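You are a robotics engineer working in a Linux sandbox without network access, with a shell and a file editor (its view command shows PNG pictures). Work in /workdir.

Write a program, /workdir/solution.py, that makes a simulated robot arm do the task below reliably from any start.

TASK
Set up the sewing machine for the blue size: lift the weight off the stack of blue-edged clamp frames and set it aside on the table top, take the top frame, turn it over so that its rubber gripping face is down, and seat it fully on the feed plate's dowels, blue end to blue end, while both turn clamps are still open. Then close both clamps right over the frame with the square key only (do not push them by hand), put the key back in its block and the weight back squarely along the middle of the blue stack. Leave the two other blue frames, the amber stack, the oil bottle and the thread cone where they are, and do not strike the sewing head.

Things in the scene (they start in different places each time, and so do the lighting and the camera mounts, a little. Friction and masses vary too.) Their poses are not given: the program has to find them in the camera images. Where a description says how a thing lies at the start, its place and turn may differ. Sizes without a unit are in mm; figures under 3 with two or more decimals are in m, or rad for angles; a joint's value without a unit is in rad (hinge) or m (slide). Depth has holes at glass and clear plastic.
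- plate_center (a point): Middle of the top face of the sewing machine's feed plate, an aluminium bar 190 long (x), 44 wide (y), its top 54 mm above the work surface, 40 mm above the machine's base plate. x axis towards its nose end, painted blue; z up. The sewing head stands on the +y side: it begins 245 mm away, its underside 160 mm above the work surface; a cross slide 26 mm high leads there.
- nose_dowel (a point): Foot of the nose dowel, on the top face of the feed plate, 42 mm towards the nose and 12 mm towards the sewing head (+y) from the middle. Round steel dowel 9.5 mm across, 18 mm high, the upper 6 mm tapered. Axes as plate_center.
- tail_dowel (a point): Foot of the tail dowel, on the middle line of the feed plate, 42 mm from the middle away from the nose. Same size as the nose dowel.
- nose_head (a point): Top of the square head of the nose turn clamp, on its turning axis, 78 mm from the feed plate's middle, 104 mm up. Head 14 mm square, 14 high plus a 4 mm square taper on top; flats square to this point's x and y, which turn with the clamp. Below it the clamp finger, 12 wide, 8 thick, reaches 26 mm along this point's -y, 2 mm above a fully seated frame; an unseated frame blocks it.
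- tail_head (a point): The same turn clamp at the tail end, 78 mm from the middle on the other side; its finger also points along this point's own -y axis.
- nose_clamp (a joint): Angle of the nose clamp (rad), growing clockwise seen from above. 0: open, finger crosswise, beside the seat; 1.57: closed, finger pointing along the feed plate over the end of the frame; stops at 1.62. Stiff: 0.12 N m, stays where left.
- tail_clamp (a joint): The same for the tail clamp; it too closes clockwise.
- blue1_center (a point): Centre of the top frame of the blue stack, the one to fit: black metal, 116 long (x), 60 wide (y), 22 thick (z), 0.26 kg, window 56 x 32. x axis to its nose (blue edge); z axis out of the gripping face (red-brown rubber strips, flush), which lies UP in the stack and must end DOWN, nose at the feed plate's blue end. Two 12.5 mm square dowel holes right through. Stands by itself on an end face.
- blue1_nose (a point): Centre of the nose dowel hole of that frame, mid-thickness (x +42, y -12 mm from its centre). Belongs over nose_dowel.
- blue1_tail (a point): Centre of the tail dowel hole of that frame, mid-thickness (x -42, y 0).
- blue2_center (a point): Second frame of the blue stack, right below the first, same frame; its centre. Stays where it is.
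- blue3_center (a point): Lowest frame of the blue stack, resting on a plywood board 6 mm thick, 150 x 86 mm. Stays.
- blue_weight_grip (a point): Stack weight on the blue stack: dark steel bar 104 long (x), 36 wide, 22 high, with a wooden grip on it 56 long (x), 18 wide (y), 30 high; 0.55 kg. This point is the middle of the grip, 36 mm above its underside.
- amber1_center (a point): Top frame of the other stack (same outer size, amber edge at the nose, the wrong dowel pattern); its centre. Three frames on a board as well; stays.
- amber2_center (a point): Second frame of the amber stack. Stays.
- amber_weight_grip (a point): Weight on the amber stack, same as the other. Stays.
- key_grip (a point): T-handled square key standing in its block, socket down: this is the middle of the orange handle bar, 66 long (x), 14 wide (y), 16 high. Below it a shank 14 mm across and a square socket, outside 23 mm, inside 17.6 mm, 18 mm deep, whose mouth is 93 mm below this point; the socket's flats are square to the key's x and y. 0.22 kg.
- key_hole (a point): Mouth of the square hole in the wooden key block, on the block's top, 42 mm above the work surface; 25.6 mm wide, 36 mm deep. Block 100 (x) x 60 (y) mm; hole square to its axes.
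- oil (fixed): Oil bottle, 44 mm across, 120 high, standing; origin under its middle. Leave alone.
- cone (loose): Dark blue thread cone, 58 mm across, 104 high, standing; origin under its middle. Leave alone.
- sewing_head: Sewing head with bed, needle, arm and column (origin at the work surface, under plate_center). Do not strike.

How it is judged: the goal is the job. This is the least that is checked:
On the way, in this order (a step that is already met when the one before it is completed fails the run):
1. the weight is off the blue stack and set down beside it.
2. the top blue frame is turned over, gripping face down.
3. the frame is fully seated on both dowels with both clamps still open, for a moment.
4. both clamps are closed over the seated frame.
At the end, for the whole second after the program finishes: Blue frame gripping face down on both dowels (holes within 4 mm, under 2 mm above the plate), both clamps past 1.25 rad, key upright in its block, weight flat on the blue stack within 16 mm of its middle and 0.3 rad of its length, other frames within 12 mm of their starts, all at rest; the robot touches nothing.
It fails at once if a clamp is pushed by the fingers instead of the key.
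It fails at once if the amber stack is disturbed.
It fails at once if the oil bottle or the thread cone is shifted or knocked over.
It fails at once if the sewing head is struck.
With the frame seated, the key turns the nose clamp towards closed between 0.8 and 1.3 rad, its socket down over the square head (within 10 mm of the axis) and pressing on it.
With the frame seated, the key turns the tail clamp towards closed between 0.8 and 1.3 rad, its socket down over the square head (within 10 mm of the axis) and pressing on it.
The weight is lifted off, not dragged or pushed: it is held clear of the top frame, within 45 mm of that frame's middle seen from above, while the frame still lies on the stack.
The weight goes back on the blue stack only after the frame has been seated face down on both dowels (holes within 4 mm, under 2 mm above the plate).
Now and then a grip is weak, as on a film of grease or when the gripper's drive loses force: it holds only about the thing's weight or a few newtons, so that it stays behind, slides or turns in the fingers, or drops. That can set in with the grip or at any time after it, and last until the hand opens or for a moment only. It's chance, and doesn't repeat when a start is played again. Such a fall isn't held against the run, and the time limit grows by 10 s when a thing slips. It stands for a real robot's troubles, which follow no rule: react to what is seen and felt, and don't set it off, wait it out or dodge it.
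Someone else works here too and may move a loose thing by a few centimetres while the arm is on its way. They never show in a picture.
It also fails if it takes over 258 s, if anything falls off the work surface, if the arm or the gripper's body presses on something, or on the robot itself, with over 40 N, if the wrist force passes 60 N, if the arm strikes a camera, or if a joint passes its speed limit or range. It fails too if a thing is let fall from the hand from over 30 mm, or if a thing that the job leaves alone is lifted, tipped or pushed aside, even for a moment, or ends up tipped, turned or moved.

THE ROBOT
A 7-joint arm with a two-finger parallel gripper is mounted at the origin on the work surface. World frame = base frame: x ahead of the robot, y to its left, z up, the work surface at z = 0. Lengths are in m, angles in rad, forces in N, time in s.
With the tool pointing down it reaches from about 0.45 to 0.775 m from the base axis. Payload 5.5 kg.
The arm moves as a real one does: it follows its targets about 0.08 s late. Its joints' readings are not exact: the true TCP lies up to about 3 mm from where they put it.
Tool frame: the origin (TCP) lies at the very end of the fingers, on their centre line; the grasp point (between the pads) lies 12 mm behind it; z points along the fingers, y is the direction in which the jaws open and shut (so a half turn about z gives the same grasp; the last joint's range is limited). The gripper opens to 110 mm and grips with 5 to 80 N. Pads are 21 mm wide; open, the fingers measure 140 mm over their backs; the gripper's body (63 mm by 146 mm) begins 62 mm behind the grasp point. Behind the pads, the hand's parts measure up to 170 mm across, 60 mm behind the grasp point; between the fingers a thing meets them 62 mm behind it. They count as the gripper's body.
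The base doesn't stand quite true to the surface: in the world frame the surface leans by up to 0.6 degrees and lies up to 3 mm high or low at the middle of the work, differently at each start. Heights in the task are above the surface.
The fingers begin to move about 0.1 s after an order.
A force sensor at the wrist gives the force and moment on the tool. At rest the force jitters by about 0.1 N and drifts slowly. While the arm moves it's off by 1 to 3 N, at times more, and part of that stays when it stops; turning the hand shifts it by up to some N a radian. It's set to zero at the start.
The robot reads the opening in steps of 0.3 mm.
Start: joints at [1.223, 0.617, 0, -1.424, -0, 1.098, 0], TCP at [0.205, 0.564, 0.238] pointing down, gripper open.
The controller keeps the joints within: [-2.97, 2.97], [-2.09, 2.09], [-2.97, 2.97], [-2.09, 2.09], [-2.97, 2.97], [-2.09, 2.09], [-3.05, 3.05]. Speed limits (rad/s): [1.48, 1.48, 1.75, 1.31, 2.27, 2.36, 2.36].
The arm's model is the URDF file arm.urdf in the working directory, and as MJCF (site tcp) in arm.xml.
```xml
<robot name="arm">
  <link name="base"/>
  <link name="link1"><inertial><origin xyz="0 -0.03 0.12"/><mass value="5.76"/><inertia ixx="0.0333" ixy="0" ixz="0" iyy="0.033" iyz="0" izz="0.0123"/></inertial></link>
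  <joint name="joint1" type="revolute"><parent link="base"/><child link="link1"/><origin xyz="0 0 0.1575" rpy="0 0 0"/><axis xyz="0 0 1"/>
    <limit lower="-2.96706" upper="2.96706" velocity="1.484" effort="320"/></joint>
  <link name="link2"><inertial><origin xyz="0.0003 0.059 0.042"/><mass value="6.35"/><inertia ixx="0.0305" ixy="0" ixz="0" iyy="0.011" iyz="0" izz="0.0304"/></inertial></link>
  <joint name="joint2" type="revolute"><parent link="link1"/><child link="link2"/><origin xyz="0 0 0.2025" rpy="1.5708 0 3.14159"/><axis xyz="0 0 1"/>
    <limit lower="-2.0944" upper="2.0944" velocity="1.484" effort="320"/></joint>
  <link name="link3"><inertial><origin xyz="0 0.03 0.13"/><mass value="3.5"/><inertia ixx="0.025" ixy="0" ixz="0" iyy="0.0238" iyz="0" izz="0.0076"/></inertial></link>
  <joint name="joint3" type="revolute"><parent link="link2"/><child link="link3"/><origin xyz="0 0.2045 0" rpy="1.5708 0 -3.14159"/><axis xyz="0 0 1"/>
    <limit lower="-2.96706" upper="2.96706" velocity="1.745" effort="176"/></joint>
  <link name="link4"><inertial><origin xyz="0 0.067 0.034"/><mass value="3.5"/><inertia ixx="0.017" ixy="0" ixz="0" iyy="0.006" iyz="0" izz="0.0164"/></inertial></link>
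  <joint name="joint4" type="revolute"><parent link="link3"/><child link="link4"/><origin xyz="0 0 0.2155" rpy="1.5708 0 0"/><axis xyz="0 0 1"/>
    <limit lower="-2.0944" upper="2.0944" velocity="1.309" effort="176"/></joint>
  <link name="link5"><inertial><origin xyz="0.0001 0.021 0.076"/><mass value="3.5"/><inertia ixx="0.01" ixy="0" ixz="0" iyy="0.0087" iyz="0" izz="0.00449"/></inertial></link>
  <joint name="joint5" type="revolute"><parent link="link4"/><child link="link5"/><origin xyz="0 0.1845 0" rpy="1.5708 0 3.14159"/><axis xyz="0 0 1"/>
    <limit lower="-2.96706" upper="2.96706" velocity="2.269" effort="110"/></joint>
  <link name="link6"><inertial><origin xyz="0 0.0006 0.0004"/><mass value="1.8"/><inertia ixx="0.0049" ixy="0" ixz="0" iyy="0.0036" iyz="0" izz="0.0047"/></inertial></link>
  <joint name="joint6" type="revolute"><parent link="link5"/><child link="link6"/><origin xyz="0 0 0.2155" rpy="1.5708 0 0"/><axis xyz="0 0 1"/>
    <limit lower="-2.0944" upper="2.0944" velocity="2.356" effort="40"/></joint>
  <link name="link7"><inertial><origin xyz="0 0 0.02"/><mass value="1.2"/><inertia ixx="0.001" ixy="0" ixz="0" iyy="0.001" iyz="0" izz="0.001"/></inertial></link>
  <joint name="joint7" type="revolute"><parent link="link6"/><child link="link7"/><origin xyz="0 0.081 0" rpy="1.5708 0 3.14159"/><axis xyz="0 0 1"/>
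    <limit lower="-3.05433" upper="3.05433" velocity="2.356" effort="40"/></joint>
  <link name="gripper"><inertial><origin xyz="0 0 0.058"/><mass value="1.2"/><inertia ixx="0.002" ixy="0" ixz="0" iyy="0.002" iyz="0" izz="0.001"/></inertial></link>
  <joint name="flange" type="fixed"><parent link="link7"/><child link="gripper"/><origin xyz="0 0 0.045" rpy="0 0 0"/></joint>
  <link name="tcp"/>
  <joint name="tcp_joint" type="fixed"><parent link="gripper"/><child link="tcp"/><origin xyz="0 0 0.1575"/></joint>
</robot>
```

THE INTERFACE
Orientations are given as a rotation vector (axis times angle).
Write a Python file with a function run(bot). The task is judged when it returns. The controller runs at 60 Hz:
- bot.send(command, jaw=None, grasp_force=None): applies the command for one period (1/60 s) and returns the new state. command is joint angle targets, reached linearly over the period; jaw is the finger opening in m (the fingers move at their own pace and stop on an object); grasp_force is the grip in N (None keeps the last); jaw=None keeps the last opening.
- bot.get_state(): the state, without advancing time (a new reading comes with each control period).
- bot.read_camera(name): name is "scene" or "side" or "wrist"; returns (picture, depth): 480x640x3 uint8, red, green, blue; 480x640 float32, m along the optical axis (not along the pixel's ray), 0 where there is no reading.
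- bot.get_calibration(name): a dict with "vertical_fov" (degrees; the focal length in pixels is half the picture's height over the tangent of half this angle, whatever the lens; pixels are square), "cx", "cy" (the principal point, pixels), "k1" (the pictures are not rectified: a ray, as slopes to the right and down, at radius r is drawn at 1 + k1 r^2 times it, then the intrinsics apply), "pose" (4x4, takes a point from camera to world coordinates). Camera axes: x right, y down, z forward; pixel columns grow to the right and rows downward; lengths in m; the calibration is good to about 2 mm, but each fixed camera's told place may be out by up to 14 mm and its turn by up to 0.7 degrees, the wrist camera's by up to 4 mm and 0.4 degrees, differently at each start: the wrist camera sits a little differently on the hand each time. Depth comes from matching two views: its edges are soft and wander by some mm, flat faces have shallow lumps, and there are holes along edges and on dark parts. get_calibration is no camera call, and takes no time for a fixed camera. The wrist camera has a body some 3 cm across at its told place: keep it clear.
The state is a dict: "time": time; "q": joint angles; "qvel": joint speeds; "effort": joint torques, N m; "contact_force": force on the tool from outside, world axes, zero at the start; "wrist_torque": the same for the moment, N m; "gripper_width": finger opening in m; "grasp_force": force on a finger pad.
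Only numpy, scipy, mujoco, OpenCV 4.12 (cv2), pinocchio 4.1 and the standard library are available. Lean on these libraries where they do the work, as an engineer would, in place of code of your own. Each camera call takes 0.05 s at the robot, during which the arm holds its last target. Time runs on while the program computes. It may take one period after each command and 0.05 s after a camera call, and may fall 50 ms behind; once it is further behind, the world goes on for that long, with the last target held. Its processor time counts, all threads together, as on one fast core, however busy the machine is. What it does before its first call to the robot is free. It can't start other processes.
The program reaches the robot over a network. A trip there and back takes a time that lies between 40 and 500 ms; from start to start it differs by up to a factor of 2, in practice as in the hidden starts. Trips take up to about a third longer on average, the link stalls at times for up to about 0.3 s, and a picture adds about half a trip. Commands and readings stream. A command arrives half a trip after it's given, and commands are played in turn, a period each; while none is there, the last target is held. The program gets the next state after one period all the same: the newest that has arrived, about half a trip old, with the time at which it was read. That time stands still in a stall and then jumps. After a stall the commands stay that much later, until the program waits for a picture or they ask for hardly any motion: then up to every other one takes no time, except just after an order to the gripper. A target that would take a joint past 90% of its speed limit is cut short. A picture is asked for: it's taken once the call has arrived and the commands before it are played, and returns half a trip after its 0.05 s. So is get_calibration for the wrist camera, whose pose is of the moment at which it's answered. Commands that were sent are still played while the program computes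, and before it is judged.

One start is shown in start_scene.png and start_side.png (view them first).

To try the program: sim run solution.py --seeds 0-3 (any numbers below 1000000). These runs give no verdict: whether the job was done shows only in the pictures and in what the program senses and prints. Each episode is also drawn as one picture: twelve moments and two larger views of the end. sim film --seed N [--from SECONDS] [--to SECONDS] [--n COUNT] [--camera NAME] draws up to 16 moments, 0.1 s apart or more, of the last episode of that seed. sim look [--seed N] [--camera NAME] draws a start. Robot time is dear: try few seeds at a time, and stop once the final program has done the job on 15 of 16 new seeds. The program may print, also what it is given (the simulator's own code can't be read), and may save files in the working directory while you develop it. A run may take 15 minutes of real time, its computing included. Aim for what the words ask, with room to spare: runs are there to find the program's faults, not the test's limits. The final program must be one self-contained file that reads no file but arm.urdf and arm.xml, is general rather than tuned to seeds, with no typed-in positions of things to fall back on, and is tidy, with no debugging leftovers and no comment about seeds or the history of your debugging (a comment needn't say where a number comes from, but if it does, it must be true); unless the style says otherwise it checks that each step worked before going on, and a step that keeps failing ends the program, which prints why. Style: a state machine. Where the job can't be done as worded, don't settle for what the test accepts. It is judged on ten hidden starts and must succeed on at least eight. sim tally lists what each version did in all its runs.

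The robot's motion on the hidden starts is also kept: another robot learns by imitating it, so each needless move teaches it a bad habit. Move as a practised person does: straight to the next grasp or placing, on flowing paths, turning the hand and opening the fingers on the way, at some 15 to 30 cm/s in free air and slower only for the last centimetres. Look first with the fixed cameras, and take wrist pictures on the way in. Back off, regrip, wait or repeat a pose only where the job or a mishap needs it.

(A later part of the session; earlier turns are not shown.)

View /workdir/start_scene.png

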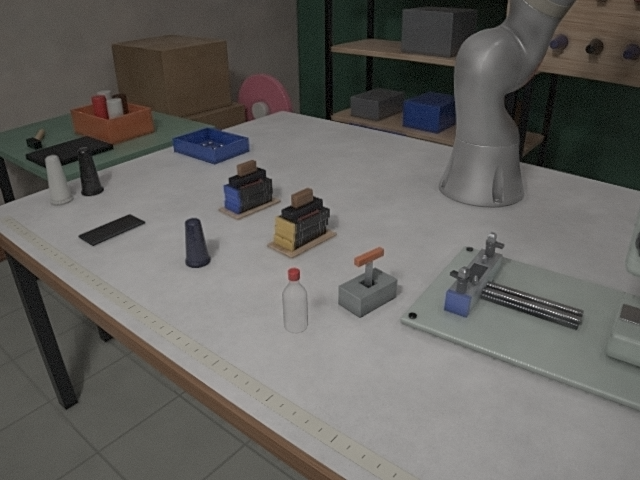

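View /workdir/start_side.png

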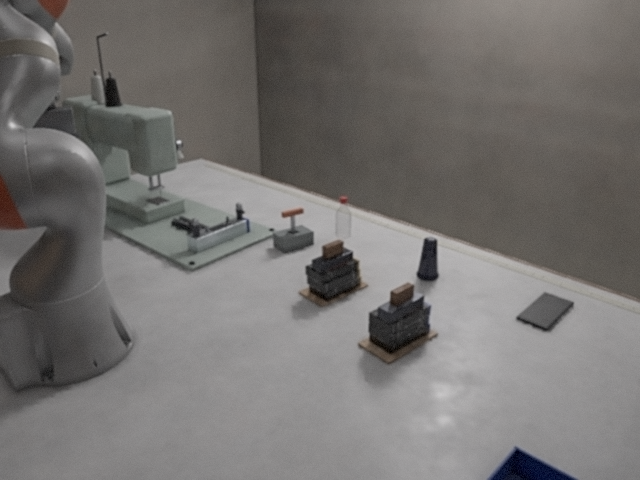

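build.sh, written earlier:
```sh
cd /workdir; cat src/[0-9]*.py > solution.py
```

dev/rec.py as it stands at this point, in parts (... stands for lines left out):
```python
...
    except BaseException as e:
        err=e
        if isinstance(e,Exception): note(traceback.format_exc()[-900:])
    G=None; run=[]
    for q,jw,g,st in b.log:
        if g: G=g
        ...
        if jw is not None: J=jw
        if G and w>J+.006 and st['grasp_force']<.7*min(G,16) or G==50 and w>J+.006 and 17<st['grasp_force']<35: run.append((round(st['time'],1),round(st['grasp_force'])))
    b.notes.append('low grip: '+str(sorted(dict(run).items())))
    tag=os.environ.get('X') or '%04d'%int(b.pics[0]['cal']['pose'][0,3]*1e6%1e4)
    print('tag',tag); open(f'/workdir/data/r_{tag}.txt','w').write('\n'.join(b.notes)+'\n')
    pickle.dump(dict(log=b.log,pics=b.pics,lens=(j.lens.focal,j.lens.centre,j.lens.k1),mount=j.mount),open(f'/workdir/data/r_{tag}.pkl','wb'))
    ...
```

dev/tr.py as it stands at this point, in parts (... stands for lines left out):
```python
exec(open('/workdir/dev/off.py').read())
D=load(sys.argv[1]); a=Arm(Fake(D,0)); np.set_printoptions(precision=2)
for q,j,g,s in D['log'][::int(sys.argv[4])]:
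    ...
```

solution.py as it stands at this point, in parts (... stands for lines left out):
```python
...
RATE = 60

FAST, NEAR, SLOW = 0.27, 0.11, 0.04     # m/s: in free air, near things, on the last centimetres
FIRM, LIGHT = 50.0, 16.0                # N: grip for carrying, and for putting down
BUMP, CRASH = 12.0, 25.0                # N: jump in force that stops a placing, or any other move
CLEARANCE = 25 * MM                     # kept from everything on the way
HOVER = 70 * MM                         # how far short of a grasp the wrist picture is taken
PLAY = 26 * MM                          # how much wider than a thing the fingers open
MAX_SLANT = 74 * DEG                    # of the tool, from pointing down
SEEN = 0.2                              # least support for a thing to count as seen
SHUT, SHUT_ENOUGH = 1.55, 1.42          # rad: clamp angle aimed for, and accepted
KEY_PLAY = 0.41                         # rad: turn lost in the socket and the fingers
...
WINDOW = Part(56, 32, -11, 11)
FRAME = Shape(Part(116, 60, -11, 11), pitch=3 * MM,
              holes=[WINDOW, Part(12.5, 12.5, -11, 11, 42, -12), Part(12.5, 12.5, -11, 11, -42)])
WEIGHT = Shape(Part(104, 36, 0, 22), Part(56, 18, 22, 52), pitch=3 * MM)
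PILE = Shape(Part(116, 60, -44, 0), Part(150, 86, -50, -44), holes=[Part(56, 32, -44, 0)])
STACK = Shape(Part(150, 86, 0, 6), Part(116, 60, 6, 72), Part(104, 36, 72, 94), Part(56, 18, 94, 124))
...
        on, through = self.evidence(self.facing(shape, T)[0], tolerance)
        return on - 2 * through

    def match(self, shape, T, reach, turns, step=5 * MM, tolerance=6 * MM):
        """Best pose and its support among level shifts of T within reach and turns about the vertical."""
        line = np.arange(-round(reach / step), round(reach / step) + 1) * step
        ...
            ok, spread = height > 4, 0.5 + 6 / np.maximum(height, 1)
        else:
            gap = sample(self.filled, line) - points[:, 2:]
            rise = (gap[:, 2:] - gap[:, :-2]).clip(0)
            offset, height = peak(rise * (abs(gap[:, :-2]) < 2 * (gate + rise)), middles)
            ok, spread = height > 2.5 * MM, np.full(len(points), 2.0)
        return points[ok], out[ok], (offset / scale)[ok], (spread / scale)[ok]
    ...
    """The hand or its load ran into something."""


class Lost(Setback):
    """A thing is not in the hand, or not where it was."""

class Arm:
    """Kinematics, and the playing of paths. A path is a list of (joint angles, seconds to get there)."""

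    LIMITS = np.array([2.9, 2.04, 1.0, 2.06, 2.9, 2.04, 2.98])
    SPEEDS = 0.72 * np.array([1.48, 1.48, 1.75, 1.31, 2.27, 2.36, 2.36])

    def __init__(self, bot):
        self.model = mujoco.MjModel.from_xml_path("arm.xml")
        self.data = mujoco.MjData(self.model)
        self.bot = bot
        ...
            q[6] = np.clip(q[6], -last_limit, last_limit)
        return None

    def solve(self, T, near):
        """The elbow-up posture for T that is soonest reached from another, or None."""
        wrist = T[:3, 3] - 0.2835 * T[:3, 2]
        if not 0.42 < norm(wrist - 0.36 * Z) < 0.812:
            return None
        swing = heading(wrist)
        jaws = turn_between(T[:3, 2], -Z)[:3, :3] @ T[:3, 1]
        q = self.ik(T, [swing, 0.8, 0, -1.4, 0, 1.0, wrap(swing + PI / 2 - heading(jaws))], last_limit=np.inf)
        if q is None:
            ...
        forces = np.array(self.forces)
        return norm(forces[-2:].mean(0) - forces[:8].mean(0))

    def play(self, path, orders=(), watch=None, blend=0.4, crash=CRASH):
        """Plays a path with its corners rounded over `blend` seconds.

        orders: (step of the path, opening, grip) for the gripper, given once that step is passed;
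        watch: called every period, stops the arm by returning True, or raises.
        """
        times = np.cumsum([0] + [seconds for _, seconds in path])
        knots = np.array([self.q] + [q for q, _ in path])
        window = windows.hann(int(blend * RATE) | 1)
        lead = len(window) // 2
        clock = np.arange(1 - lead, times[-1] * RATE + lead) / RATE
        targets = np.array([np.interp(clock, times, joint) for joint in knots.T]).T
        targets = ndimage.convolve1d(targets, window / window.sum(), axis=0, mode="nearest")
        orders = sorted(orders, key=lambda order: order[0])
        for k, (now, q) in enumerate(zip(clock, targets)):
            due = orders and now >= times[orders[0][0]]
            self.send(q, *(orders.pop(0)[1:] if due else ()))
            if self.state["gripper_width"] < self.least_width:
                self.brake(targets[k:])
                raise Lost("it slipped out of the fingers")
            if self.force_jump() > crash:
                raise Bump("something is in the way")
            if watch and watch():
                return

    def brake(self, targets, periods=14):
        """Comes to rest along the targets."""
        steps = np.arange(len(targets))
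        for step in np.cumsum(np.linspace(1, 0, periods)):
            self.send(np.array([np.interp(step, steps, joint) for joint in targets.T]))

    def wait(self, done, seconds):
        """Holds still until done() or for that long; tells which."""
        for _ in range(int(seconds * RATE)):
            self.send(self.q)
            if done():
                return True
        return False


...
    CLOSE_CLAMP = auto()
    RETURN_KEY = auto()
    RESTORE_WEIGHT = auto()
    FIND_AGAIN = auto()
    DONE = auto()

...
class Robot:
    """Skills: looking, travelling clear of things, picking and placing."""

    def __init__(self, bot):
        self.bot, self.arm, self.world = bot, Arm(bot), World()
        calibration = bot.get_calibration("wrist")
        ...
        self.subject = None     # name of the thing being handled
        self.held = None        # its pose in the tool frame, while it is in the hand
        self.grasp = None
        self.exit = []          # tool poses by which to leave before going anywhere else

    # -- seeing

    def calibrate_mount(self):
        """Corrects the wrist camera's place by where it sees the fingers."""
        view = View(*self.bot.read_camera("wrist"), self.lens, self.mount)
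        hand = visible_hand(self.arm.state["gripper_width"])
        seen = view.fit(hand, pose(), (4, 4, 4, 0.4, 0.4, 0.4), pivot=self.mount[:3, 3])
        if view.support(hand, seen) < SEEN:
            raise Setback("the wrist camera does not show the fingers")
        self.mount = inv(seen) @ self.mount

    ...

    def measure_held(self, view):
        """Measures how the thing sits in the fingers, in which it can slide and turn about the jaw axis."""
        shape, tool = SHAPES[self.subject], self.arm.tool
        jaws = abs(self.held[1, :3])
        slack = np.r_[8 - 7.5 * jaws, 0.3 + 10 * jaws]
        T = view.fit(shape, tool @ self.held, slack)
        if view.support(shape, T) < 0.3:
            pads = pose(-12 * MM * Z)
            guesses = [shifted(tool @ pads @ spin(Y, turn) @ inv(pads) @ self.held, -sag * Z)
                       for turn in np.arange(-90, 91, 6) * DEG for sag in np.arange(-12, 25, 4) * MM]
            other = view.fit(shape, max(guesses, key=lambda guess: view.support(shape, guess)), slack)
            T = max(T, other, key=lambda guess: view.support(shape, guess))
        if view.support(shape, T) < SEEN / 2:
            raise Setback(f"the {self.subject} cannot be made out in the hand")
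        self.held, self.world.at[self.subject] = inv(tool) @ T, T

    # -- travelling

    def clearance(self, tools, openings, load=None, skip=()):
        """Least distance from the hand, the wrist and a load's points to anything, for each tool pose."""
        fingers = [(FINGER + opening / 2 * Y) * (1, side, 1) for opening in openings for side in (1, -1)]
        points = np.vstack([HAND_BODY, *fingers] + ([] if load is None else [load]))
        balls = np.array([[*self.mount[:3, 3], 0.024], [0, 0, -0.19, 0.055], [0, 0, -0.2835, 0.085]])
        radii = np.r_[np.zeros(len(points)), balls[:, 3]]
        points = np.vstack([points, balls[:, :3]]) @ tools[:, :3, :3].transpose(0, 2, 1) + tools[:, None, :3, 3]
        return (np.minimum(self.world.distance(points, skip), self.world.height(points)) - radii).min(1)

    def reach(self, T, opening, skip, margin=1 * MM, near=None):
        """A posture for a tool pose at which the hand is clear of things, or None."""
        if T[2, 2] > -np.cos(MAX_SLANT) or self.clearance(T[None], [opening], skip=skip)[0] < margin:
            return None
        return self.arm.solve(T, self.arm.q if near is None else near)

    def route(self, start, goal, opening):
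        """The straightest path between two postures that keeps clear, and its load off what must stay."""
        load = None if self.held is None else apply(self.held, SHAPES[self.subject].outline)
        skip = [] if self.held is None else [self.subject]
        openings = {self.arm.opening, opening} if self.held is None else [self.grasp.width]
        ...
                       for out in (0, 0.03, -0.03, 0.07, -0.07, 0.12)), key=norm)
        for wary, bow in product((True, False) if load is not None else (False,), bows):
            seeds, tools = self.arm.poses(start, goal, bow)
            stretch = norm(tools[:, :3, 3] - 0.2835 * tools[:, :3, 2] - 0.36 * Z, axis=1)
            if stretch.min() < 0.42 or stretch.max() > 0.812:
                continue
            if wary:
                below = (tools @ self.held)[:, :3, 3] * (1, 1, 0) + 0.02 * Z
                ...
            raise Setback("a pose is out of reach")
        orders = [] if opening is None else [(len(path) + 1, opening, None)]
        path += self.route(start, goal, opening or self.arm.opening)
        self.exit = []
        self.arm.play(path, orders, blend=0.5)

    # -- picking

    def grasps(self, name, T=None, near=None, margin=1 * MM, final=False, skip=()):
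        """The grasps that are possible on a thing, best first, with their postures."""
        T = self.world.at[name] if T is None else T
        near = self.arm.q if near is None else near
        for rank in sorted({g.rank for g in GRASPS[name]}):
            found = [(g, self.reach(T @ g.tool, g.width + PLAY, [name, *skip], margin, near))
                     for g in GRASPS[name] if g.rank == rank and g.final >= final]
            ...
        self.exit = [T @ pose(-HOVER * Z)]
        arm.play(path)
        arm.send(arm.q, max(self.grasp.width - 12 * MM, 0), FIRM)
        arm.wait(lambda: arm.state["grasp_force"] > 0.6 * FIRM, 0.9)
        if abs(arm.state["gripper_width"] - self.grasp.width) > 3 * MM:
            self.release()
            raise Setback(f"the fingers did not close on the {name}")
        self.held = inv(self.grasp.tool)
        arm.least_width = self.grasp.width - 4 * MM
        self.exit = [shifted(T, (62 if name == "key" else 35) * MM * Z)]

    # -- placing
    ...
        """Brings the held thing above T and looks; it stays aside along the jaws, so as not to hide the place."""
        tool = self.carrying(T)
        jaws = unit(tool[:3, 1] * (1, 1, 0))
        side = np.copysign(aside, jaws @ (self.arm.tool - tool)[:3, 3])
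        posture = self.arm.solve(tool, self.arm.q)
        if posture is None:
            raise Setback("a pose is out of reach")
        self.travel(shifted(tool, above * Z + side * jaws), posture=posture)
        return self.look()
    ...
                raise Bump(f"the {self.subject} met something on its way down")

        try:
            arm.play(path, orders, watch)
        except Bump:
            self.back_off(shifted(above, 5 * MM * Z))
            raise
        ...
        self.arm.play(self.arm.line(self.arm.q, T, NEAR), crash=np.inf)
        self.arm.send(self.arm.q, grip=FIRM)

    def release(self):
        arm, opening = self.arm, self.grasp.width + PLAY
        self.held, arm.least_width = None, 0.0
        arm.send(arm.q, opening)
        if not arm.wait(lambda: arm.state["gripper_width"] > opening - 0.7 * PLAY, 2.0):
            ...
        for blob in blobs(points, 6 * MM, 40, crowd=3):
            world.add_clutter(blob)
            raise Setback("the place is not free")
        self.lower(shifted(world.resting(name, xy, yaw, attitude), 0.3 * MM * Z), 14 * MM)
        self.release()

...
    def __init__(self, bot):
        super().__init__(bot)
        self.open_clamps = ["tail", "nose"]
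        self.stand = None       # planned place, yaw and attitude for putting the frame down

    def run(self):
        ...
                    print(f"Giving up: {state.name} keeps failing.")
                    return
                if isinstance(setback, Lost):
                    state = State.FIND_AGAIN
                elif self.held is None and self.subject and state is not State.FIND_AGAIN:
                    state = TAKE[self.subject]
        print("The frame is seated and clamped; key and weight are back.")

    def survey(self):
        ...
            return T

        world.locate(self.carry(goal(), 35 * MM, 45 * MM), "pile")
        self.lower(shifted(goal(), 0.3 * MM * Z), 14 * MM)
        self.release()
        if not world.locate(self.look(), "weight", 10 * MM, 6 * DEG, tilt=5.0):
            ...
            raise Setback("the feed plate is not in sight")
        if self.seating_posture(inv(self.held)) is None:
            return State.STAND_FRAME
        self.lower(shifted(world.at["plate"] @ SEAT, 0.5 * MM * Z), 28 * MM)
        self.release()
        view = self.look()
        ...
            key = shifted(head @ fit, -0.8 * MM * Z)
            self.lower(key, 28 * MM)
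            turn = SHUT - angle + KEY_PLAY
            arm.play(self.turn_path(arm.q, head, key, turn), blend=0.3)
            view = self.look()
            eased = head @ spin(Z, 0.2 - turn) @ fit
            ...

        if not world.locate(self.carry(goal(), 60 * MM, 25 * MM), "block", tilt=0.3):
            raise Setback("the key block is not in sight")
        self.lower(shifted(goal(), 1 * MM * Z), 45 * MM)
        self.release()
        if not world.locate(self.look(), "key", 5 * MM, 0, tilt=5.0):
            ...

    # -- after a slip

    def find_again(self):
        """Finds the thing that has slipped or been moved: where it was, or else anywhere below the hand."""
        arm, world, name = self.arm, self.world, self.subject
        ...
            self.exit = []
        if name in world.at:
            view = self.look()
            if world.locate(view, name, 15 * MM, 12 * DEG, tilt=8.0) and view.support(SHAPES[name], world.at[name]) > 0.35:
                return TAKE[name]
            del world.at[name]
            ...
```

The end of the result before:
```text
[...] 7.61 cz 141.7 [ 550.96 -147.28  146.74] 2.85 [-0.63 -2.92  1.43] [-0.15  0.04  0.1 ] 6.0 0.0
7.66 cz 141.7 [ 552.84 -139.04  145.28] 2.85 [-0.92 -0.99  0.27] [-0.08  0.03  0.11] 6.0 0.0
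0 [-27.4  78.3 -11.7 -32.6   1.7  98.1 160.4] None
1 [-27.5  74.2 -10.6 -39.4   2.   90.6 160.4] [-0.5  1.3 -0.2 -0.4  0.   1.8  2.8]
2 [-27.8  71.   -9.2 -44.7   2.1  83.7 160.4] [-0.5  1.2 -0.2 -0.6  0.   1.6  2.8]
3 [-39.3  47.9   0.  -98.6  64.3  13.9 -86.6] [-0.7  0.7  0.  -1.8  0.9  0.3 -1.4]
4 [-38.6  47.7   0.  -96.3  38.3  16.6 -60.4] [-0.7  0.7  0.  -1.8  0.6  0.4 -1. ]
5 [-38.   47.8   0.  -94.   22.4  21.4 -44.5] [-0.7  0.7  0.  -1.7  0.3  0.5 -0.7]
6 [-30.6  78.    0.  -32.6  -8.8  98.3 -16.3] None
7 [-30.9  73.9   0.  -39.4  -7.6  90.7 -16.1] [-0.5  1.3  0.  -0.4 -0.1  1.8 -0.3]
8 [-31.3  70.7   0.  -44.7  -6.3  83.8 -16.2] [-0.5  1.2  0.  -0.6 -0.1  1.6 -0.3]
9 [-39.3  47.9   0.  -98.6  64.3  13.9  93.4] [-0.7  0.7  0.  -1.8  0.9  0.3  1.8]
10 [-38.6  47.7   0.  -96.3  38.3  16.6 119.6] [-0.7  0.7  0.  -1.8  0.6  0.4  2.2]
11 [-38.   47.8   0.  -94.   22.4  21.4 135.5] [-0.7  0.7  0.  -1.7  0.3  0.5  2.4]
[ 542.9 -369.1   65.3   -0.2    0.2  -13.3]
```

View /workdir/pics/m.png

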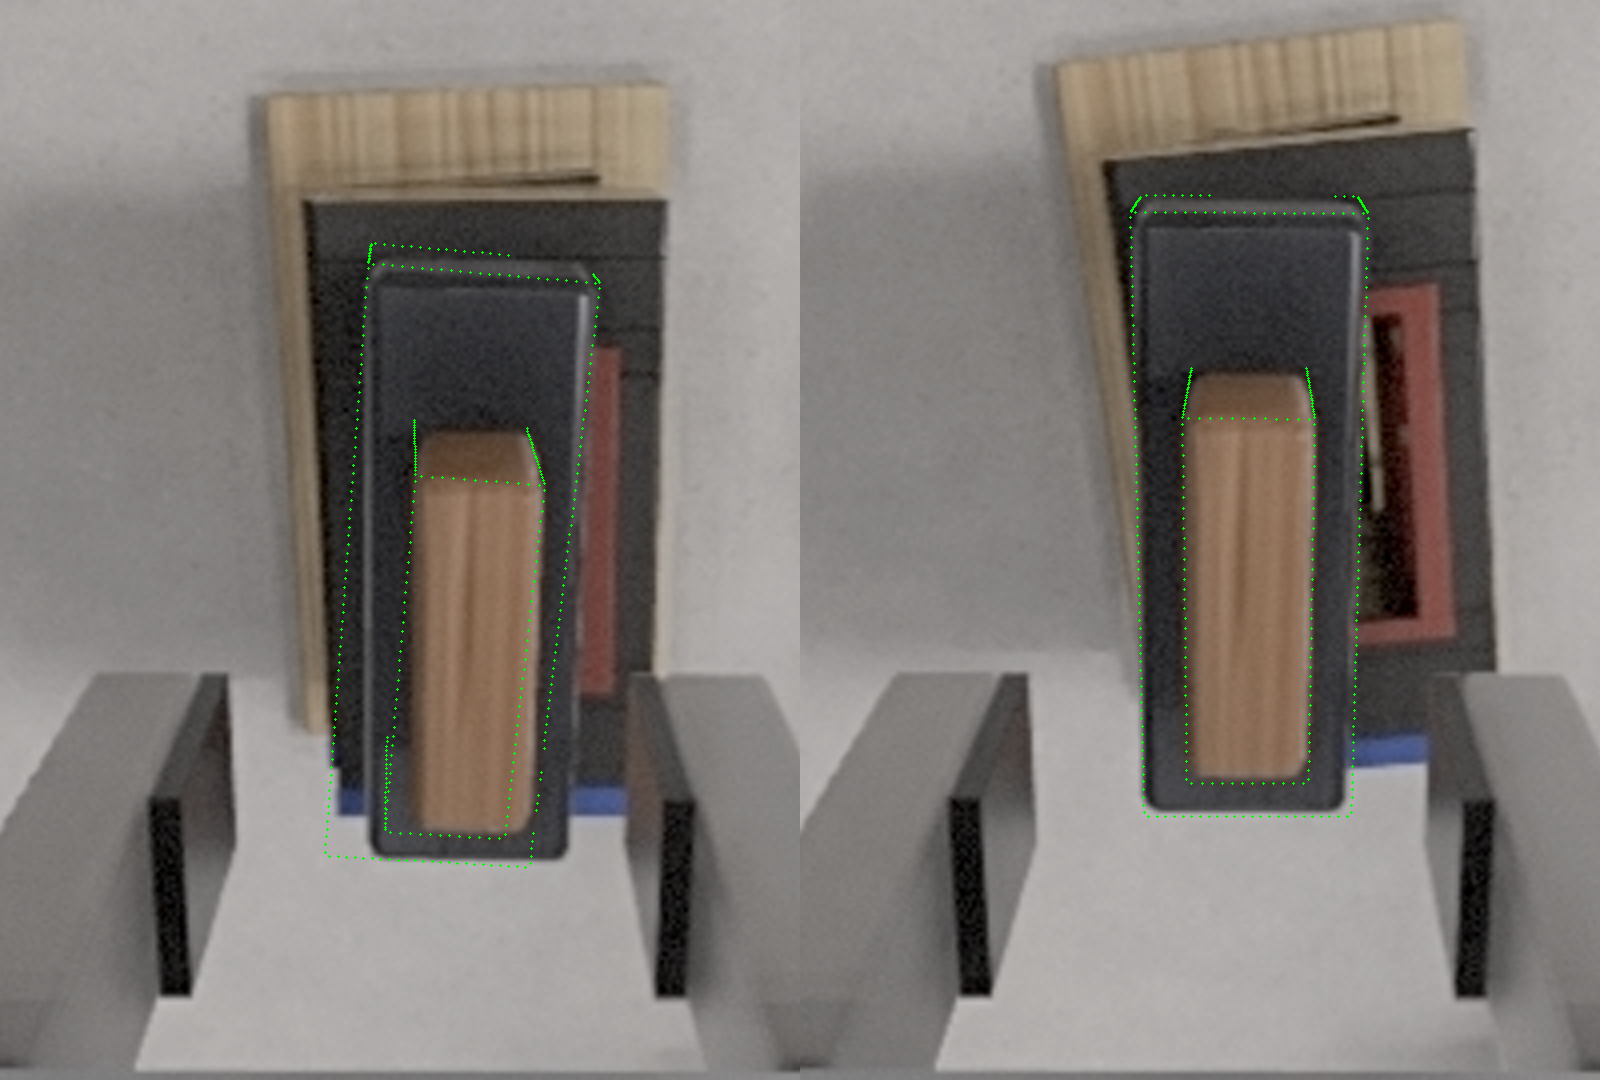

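```bash
cd /workdir; python3 - <<'E'
exec(open('/workdir/dev/ed.py').read())
sub('30','''            rise = (gap[:, 2:] - gap[:, :-2]).clip(0)
            offset, height = peak(rise * (abs(gap[:, :-2]) < 2 * (gate + rise)), middles)''','''            leaves_shape = ndimage.maximum_filter1d(abs(gap) < gate + 3 * MM, 5, axis=1, origin=2)
            offset, height = peak((gap[:, 2:] - gap[:, :-2]) * leaves_shape[:, 1:-1], middles)''')
sub('20','WEIGHT = Shape(Part(104, 36, 0, 22), Part(56, 18, 22, 52), pitch=3 * MM)','WEIGHT = Shape(Part(102, 35, 0, 22), Part(54.5, 17.5, 22, 52), pitch=3 * MM)    # less its rounded edges')
sub('00','FIRM, LIGHT = 50.0, 16.0','FIRM, LIGHT = 50.0, 14.0')
sub('00','BUMP, CRASH = 12.0, 25.0 ','BUMP, CRASH = 10.0, 25.0 ')
sub('50','class Lost(','''class WeakGrip(Setback):
    """The fingers' force has dropped."""


class Lost(''')
sub('50','[2.9, 2.04, 1.0, 2.06, 2.9, 2.04, 2.98]','[2.9, 2.04, 1.0, 2.07, 2.9, 2.04, 2.98]')
sub('50','''        wrist = T[:3, 3] - 0.2835 * T[:3, 2]
        if not 0.42 < norm(wrist - 0.36 * Z) < 0.812:
            return None
        swing = heading(wrist)
''','''        if not self.spans(T):
            return None
        swing = heading(apply(T, self.WRIST))
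''')
sub('50','''    def solve(self''','''    def spans(self, tools, margin=0.0):
        """Whether the elbow can bend and stretch enough for all the tool poses."""
        stretch = norm(tools[..., :3, :3] @ self.WRIST + tools[..., :3, 3] - self.SHOULDER, axis=-1)
        return stretch.min() > 0.42 + margin and stretch.max() < 0.812 - margin

    def solve(self''')
sub('50','''
    def __init__(self, bot):''','''    SHOULDER, WRIST = 0.36 * Z, -0.2835 * Z     # in the base frame, and in the tool frame

    def __init__(self, bot):''')
between('50','    def play(self','    def wait(self','''    def play(self, path, orders=(), watch=None, blend=0.4, crash=CRASH):
        """Plays a path with its corners rounded over `blend` seconds.

        orders: (step of the path, opening, grip) for the gripper, given once that step is passed;
        watch: called every period; may raise a Setback. After a Bump the arm backs away, else it brakes.
        """
        times = np.cumsum([0] + [seconds for _, seconds in path])
        knots = np.array([self.q] + [q for q, _ in path])
        window = windows.hann(int(blend * RATE) | 1)
        lead = len(window) // 2
        clock = np.arange(1 - lead, times[-1] * RATE + lead) / RATE
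        targets = np.array([np.interp(clock, times, joint) for joint in knots.T]).T
        targets = ndimage.convolve1d(targets, window / window.sum(), axis=0, mode="nearest")
        orders = sorted(orders, key=lambda order: order[0])
        for k, (now, q) in enumerate(zip(clock, targets)):
            due = orders and now >= times[orders[0][0]]
            self.send(q, *(orders.pop(0)[1:] if due else ()))
            try:
                if self.state["gripper_width"] < self.least_width:
                    raise Lost("it slipped out of the fingers")
                if self.force_jump() > crash:
                    raise Bump("something is in the way")
                if watch:
                    watch()
            except Bump:
                self.run_out(targets[k::-1], np.r_[np.full(36, 1.2), np.linspace(1.2, 0, 20)])
                raise
            except Setback:
                self.run_out(targets[k:], np.linspace(1, 0, 12))
                raise

    def run_out(self, targets, paces):
        """Goes along the targets at the given paces."""
        for step in np.cumsum(paces):
            self.send(np.array([np.interp(step, np.arange(len(targets)), joint) for joint in targets.T]))
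        self.forces.extend([self.state["contact_force"]] * self.forces.maxlen)

''')
sub('60','[0, 0, -0.2835, 0.085]]','[*Arm.WRIST, 0.085]]')
between('60','    def reach(self','    def route','''    def reach(self, T, opening, skip, margin=1 * MM, near=None):
        """A posture for a tool pose that leaves room to come and go and the hand clear of things, or None."""
        around = np.array([T, T @ pose(-HOVER * Z), shifted(T, 50 * MM * Z)])
        if (T[2, 2] > -np.cos(MAX_SLANT) or not self.arm.spans(around, 3 * MM)
                or self.clearance(T[None], [opening], skip=skip)[0] < margin):
            return None
        return self.arm.solve(T, self.arm.q if near is None else near)

''')
sub('60','''            stretch = norm(tools[:, :3, 3] - 0.2835 * tools[:, :3, 2] - 0.36 * Z, axis=1)
            if stretch.min() < 0.42 or stretch.max() > 0.812:
''','''            if not self.arm.spans(tools):
''')
sub('60','''        self.exit = []
        self.arm.play(path, orders, blend=0.5)
''','''        self.exit = []
        self.arm.play(path, orders, self.watch_lift if self.lifted_from is not None else None, blend=0.5)
        self.lifted_from = None

    def watch_lift(self):
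        """Stops a lift if the grip fails while the thing may still be standing where it was."""
        state = self.arm.state
        moved = self.arm.fk(state["q"])[:3, 3] - self.lifted_from[:3, 3]
        if state["grasp_force"] < 0.7 * FIRM and norm(moved) < 12 * MM:
            raise WeakGrip(f"the grip on the {self.subject} is weak")
''')
sub('60','''        self.exit = []          # tool''','''        self.lifted_from = None  # the tool's pose at the grasp, until the thing is on its way
        self.exit = []          # tool''')
sub('60','arm.wait(lambda: arm.state["grasp_force"] > 0.6 * FIRM, 0.9)','arm.wait(lambda: arm.state["grasp_force"] > 0.85 * FIRM, 0.9)')
sub('60','''        self.exit = [shifted(T, (62 if name == "key" else 35) * MM * Z)]''','''        self.lifted_from, self.exit = T, [shifted(T, LIFT[name] * Z)]''')
sub('00','SEEN = 0.2 ','LIFT = dict(weight=45 * MM, frame=40 * MM, key=62 * MM)     # straight up after a grasp\nSEEN = 0.2 ')
between('60','        try:\n            arm.play(path, orders, watch)','    def release','''        try:
            arm.play(path, orders, watch, crash=np.inf)
        except Bump:
            arm.send(arm.q, grip=FIRM)
            raise
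        self.world.at[self.subject] = T

''')
sub('60','self.held, arm.least_width = None, 0.0','self.held, self.lifted_from, arm.least_width = None, None, 0.0')
sub('60','''        side = np.copysign(aside, jaws @ (self.arm.tool - tool)[:3, 3])
''','''        side = np.copysign(aside, jaws @ (self.arm.tool - tool)[:3, 3])
        if not self.arm.spans(shifted(tool, above * Z + side * jaws)):
            side = -side
''')
sub('60','self.lower(shifted(world.resting(name, xy, yaw, attitude), 0.3 * MM * Z), 14 * MM)','self.lower(world.resting(name, xy, yaw, attitude), 14 * MM)')
sub('60','self.lower(shifted(goal(), 0.3 * MM * Z), 14 * MM)','self.lower(goal(), 14 * MM)')
sub('60','self.lower(shifted(world.at["plate"] @ SEAT, 0.5 * MM * Z), 28 * MM)','self.lower(world.at["plate"] @ SEAT, 28 * MM)')
sub('60','self.lower(shifted(goal(), 1 * MM * Z), 45 * MM)','self.lower(goal(), 45 * MM)')
sub('60','arm.play(self.turn_path(arm.q, head, key, turn), blend=0.3)','arm.play(self.turn_path(arm.q, head, key, turn), blend=0.3, crash=45)')
sub('60','''    FIND_AGAIN = auto()''','''    CHECK_GRIP = auto()
    FIND_AGAIN = auto()''')
sub('60','''                    state = State.FIND_AGAIN
''','''                    state = State.FIND_AGAIN
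                elif isinstance(setback, WeakGrip):
                    state, self.interrupted = State.CHECK_GRIP, state
''')
sub('60','''        self.stand = None       # planned''','''        self.interrupted = None  # the state to go on with once the grip is checked
        self.stand = None       # planned''')
sub('60','''    def find_again(self):''','''    def check_grip(self):
        """After a weak grip at a lift: takes the thing anew if it stayed behind, else carries on with it."""
        name, start, self.lifted_from = self.subject, self.lifted_from, None
        before = self.world.at[name]
        self.look()
        if abs(self.world.at[name][2, 3] - before[2, 3]) < 5 * MM:
            self.release()
            return TAKE[name]
        self.exit = [shifted(start, (LIFT[name] + 10 * MM) * Z)]
        return self.interrupted

    def find_again(self):''')
between('60','        shape, tool = SHAPES[self.subject], self.arm.tool','    # -- travelling','''        shape, tool = SHAPES[self.subject], self.arm.tool
        if self.arm.state["gripper_width"] < self.arm.least_width:
            raise Lost("it slipped out of the fingers")
        jaws = abs(self.held[1, :3])
        slack = np.r_[8 - 7.5 * jaws, 0.3 + 10 * jaws]
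        T = view.fit(shape, tool @ self.held, slack)
        if not view.shows(shape, T) or angle_between(T[2, :3], (tool @ self.held)[2, :3]) > 4 * DEG:
            pads = pose(-12 * MM * Z)
            guesses = [shifted(tool @ pads @ spin(Y, turn) @ inv(pads) @ self.held, -sag * Z)
                       for turn in np.arange(-90, 91, 6) * DEG for sag in np.arange(-10, 41, 5) * MM]
            guesses.sort(key=lambda guess: -view.support(shape, guess, 6 * MM))
            fits = [view.fit(shape, guess, slack) for guess in [self.world.at[self.subject], *guesses[:3]]]
            T = max([T, *fits], key=lambda guess: view.support(shape, guess, 2 * MM))
        if view.support(shape, T) < SEEN / 2:
            raise Setback(f"the {self.subject} cannot be made out in the hand")
        self.held, self.world.at[self.subject] = inv(tool) @ T, T

''')
sub('30','''    def match(self''','''    def shows(self, shape, T):
        """Whether the shape is plainly seen at T."""
        on, through = self.evidence(self.facing(shape, T)[0], 4 * MM)
        return on > 0.3 and through < 0.25 * on

    def match(self''')
sub('60','view.support(SHAPES[name], world.at[name]) > 0.35:','view.shows(SHAPES[name], world.at[name]):')
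s=open('/workdir/dev/rec.py').read()
a=s.index("    G=None; run=[]"); b=s.index("    tag=os.environ")
s=s[:a]+"""    G=[14]*60; run=[]; on=False
    for q,jw,g,st in b.log:
        G=G[1:]+[g or G[-1]]
        if jw is not None: on=False; closing=g is not None
        if st['grasp_force']>40 and closing: on=True
        if on and st['grasp_force']<.8*min(G): run.append((round(st['time'],1),round(st['grasp_force'])))
    b.notes.append('low grip: '+str(sorted(dict(run).items())))
"""+s[b:]
s=s.replace("G=[14]*60;","G=[14]*40; closing=False;").replace("G=G[1:]+[g or G[-1]]","G=[g]*40 if (g and jw is not None) else G[1:]+[g or G[-1]]")
open('/workdir/dev/rec.py','w').write(s)
E
bash dev/build.sh
cat > dev/refit.py <<'E'
# re-run the recorded wrist measurements with the present code
exec(open('/workdir/dev/off.py').read())
for tag in sys.argv[1:]:
    D=load(tag); a=Arm(Fake(D,0))
    for k,p in enumerate(D['pics']):
        for n,T in p.get('fits',[]):
            if n in('nose','tail') or n not in p['at']: continue
            v=View(p['im'],p['d'],D['L'],a.fk(p['q'])@D['mount']); sh=SHAPES[n]; rng=np.random.default_rng(0); R=[]
            for i in range(6):
                T0=T@pose(rng.uniform(-1,1,3)*[.004,.004,.003])@spin(Z,rng.uniform(-4,4)*DEG); R.append(six(inv(T)@v.fit(sh,T0,(8,8,6,2,2,8))))
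            R=np.array(R); print(tag,k,n,'mean',np.median(R,0),'spread',np.ptp(R,axis=0),'<<<' if np.ptp(R,axis=0).max()>1.2 else '')
E
python3 dev/refit.py 2767 6024 7366
```

```text
2767 2 frame mean [ 0.1  0.1  0.   0.1 -0.  -0. ] spread [0. 0. 0. 0. 0. 0.] 
2767 2 amber mean [ 0.1 -0.6 -0.2 -0.7  0.2  0.2] spread [0.1 0.1 0.  0.1 0.1 0.1] 
2767 2 weight mean [-0.1  3.4  0.4  1.7 -0.6  4.3] spread [0.2 2.9 0.1 1.9 0.  3.8] <<<
2767 3 weight mean [-1.   0.2 -0.3 -0.1  0.8 -0.4] spread [0.  0.1 0.1 0.  0.1 0. ] 
2767 4 frame mean [ 0.  -0.   0.  -0.1 -0.  -0.1] spread [0.  0.  0.  0.1 0.  0. ] 
2767 4 amber mean [ 0.  -0.5 -0.3 -0.6 -0.   0.1] spread [0.  0.1 0.1 0.1 0.  0.1] 
2767 4 weight mean [-0.2 -0.5  0.4 -0.6 -0.4 -0.1] spread [0. 0. 0. 0. 0. 0.] 
2767 5 weight mean [-1.1 -0.1  0.1 -0.1 -0.  -0.4] spread [0.1 0.  0.1 0.  0.1 0. ] 
2767 6 frame mean [ 0.  0. -0.  0. -0.  0.] spread [0. 0. 0. 0. 0. 0.] 
2767 7 frame mean [ 0.  -0.   0.   0.1 -0.  -0. ] spread [0. 0. 0. 0. 0. 0.] 
2767 8 frame mean [-0.  -0.   0.   0.2 -0.   0. ] spread [0. 0. 0. 0. 0. 0.] 
2767 9 frame mean [ 0.  -0.  -0.  -0.1  0.  -0. ] spread [0. 0. 0. 0. 0. 0.] 
2767 9 plate mean [ 0.  -0.1  0.2  0.2 -0.3 -0.1] spread [0. 0. 0. 0. 0. 0.] 
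2767 10 frame mean [ 0. -0.  0. -0. -0. -0.] spread [0. 0. 0. 0. 0. 0.] 
2767 11 block mean [ 0.   0.1  0.   0.1 -0.   0. ] spread [0.1 0.1 0.  0.1 0.1 0. ] 
2767 11 key mean [-0.2  0.  -0.1  0.2  0.1 -0. ] spread [8.6 0.  0.1 0.1 0.5 0.1] <<<
2767 12 key mean [ 0.  -0.1 -0.1  0.1  0.  -0.1] spread [0. 0. 0. 0. 0. 0.] 
2767 13 key mean [-0.  -0.   0.   0.1 -0.  -0. ] spread [0.  0.  0.  0.  0.  0.1] 
2767 14 key mean [0.2 0.1 0.  0.  0.1 0.2] spread [0.2 0.1 0.  0.  0.1 0.1] 
2767 15 key mean [-0.   0.1  0.1  0.3 -0.   0.4] spread [0. 0. 0. 0. 0. 0.] 
2767 16 key mean [-0.1  0.   0.  -0.2 -0.  -0.2] spread [0.  0.  0.  0.  0.1 0. ] 
2767 16 block mean [ 0.   0.1  0.   0.1 -0.  -0. ] spread [0.  0.  0.  0.1 0.  0. ] 
2767 17 key mean [-0.  -0.   0.  -0.4  0.   0. ] spread [0.1 0.3 0.1 1.5 0.2 0.1] <<<
2767 18 pile mean [ 0.  0. -0.  0.  0. -0.] spread [0. 0. 0. 0. 0. 0.] 
2767 18 weight mean [ 0.1  0.4  0.4  0.3 -0.6 -0. ] spread [0. 0. 0. 0. 0. 0.] 
2767 19 weight mean [-1.5 -0.   0.1 -0.   0.1 -0.2] spread [0.1 0.  0.  0.  0.1 0. ] 
2767 19 pile mean [ 0.  0. -0.  0. -0.  0.] spread [0.  0.  0.  0.1 0.  0. ] 
2767 20 weight mean [-1.5 -0.5  0.2 -0.6  0.1 -0.1] spread [0. 0. 0. 0. 0. 0.] 
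6024 2 frame mean [-0.   0.1  0.  -0.2 -0.  -0.2] spread [0.1 0.  0.  0.  0.  0. ] 
6024 2 amber mean [-0.   0.1  0.1  0.  -0.  -0.1] spread [0.  0.  0.  0.  0.  0.1] 
6024 2 weight mean [ 0.2  3.8  0.   1.3 -0.5  5.4] spread [0. 0. 0. 0. 0. 0.] 
6024 3 weight mean [-1.1  0.9  0.1  0.3  0.1  1.8] spread [0.1 0.  0.  0.  0.1 0. ] 
7366 2 frame mean [ 0.   0.  -0.   0.1  0.   0. ] spread [0. 0. 0. 0. 0. 0.] 
7366 2 amber mean [ 0.   0.1 -0.   0.1 -0.  -0. ] spread [0. 0. 0. 0. 0. 0.] 
7366 2 weight mean [ 0.7  0.3  0.3  0.3  0.  -0. ] spread [0. 0. 0. 0. 0. 0.] 
7366 3 weight mean [-0.6  0.6  0.2  0.9 -0.3  0.1] spread [0.1 0.  0.  0.  0.1 0.1] 
7366 4 frame mean [-0.   0.  -0.1  0.3  0.  -0. ] spread [0. 0. 0. 0. 0. 0.] 
7366 4 amber mean [ 0.1  0.  -0.   0.   0.   0. ] spread [0. 0. 0. 0. 0. 0.] 
7366 4 weight mean [ 0.7  1.   0.1  1.5 -0.2 -0.9] spread [0.  0.  0.  0.1 0.  0. ] 
7366 5 weight mean [-0.9  0.5  0.1  0.6 -0.2 -0.4] spread [0.1 0.1 0.1 0.  0.1 0.1] 
7366 6 frame mean [-0.  0. -0. -0.  0.  0.] spread [0. 0. 0. 0. 0. 0.] 
7366 7 frame mean [ 0.  -0.   0.   0.1 -0.  -0. ] spread [0. 0. 0. 0. 0. 0.] 
7366 8 frame mean [-0.1 -0.   0.  -0.   0.  -0. ] spread [0. 0. 0. 0. 0. 0.] 
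7366 9 frame mean [ 0.  -0.   0.  -0.1 -0.1 -0. ] spread [0.  0.  0.1 0.1 0.1 0. ] 
7366 9 plate mean [-0.  -0.1  0.2  0.1 -0.3 -0. ] spread [0. 0. 0. 0. 0. 0.] 
7366 10 frame mean [-0. -0.  0. -0. -0. -0.] spread [0. 0. 0. 0. 0. 0.] 
7366 11 block mean [-0.   0.1  0.   0.2  0.   0. ] spread [0.  0.  0.  0.1 0.  0. ] 
7366 11 key mean [ 0.2 -0.  -0.1 -0.4  0.  -0.1] spread [0.5 0.1 0.1 0.5 0.2 0.2] 
7366 12 key mean [ 0.2 -0.4 -0.1  0.7  0.1 -0.6] spread [0.1 0.1 0.  0.  0.  0.2] 
7366 13 key mean [ 0.   0.1  0.  -0.  -0.   0.3] spread [0.1 0.1 0.  0.1 0.  0.3] 
7366 14 key mean [ 0.  -0.3 -0.  -0.1  0.  -0.9] spread [0.  0.4 0.1 0.2 0.1 1.3] <<<
7366 15 key mean [-0.   0.1  0.  -0.  -0.   0.3] spread [0.  0.1 0.1 0.1 0.1 0.3] 
7366 16 key mean [ 0.   0.1  0.1 -0.2  0.1 -0.2] spread [0.1 0.1 0.  0.1 0.1 0.2] 
7366 16 block mean [ 0.1  0.1 -0.   0.2 -0.2 -0.1] spread [0.  0.  0.  0.1 0.  0. ] 
7366 17 key mean [-0.  -0.   0.   0.2 -0.1 -0.1] spread [0.  0.1 0.  0.3 0.2 0.2] 
7366 18 pile mean [-0.  0.  0. -0. -0.  0.] spread [0. 0. 0. 0. 0. 0.] 
7366 18 weight mean [-0.   0.5  0.2  0.5 -0.2 -0.1] spread [0. 0. 0. 0. 0. 0.] 
7366 19 weight mean [-1.1  0.2  0.   0.1  0.2 -0. ] spread [0.1 0.1 0.1 0.  0.1 0.1] 
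7366 19 pile mean [ 0.   0.  -0.1 -0.4  0.1  0. ] spread [0.  0.  0.1 0.2 0.  0.1] 
7366 20 weight mean [-1.   0.   0.3  0.  -0.1 -0.1] spread [0.1 0.  0.  0.  0.  0. ]
```

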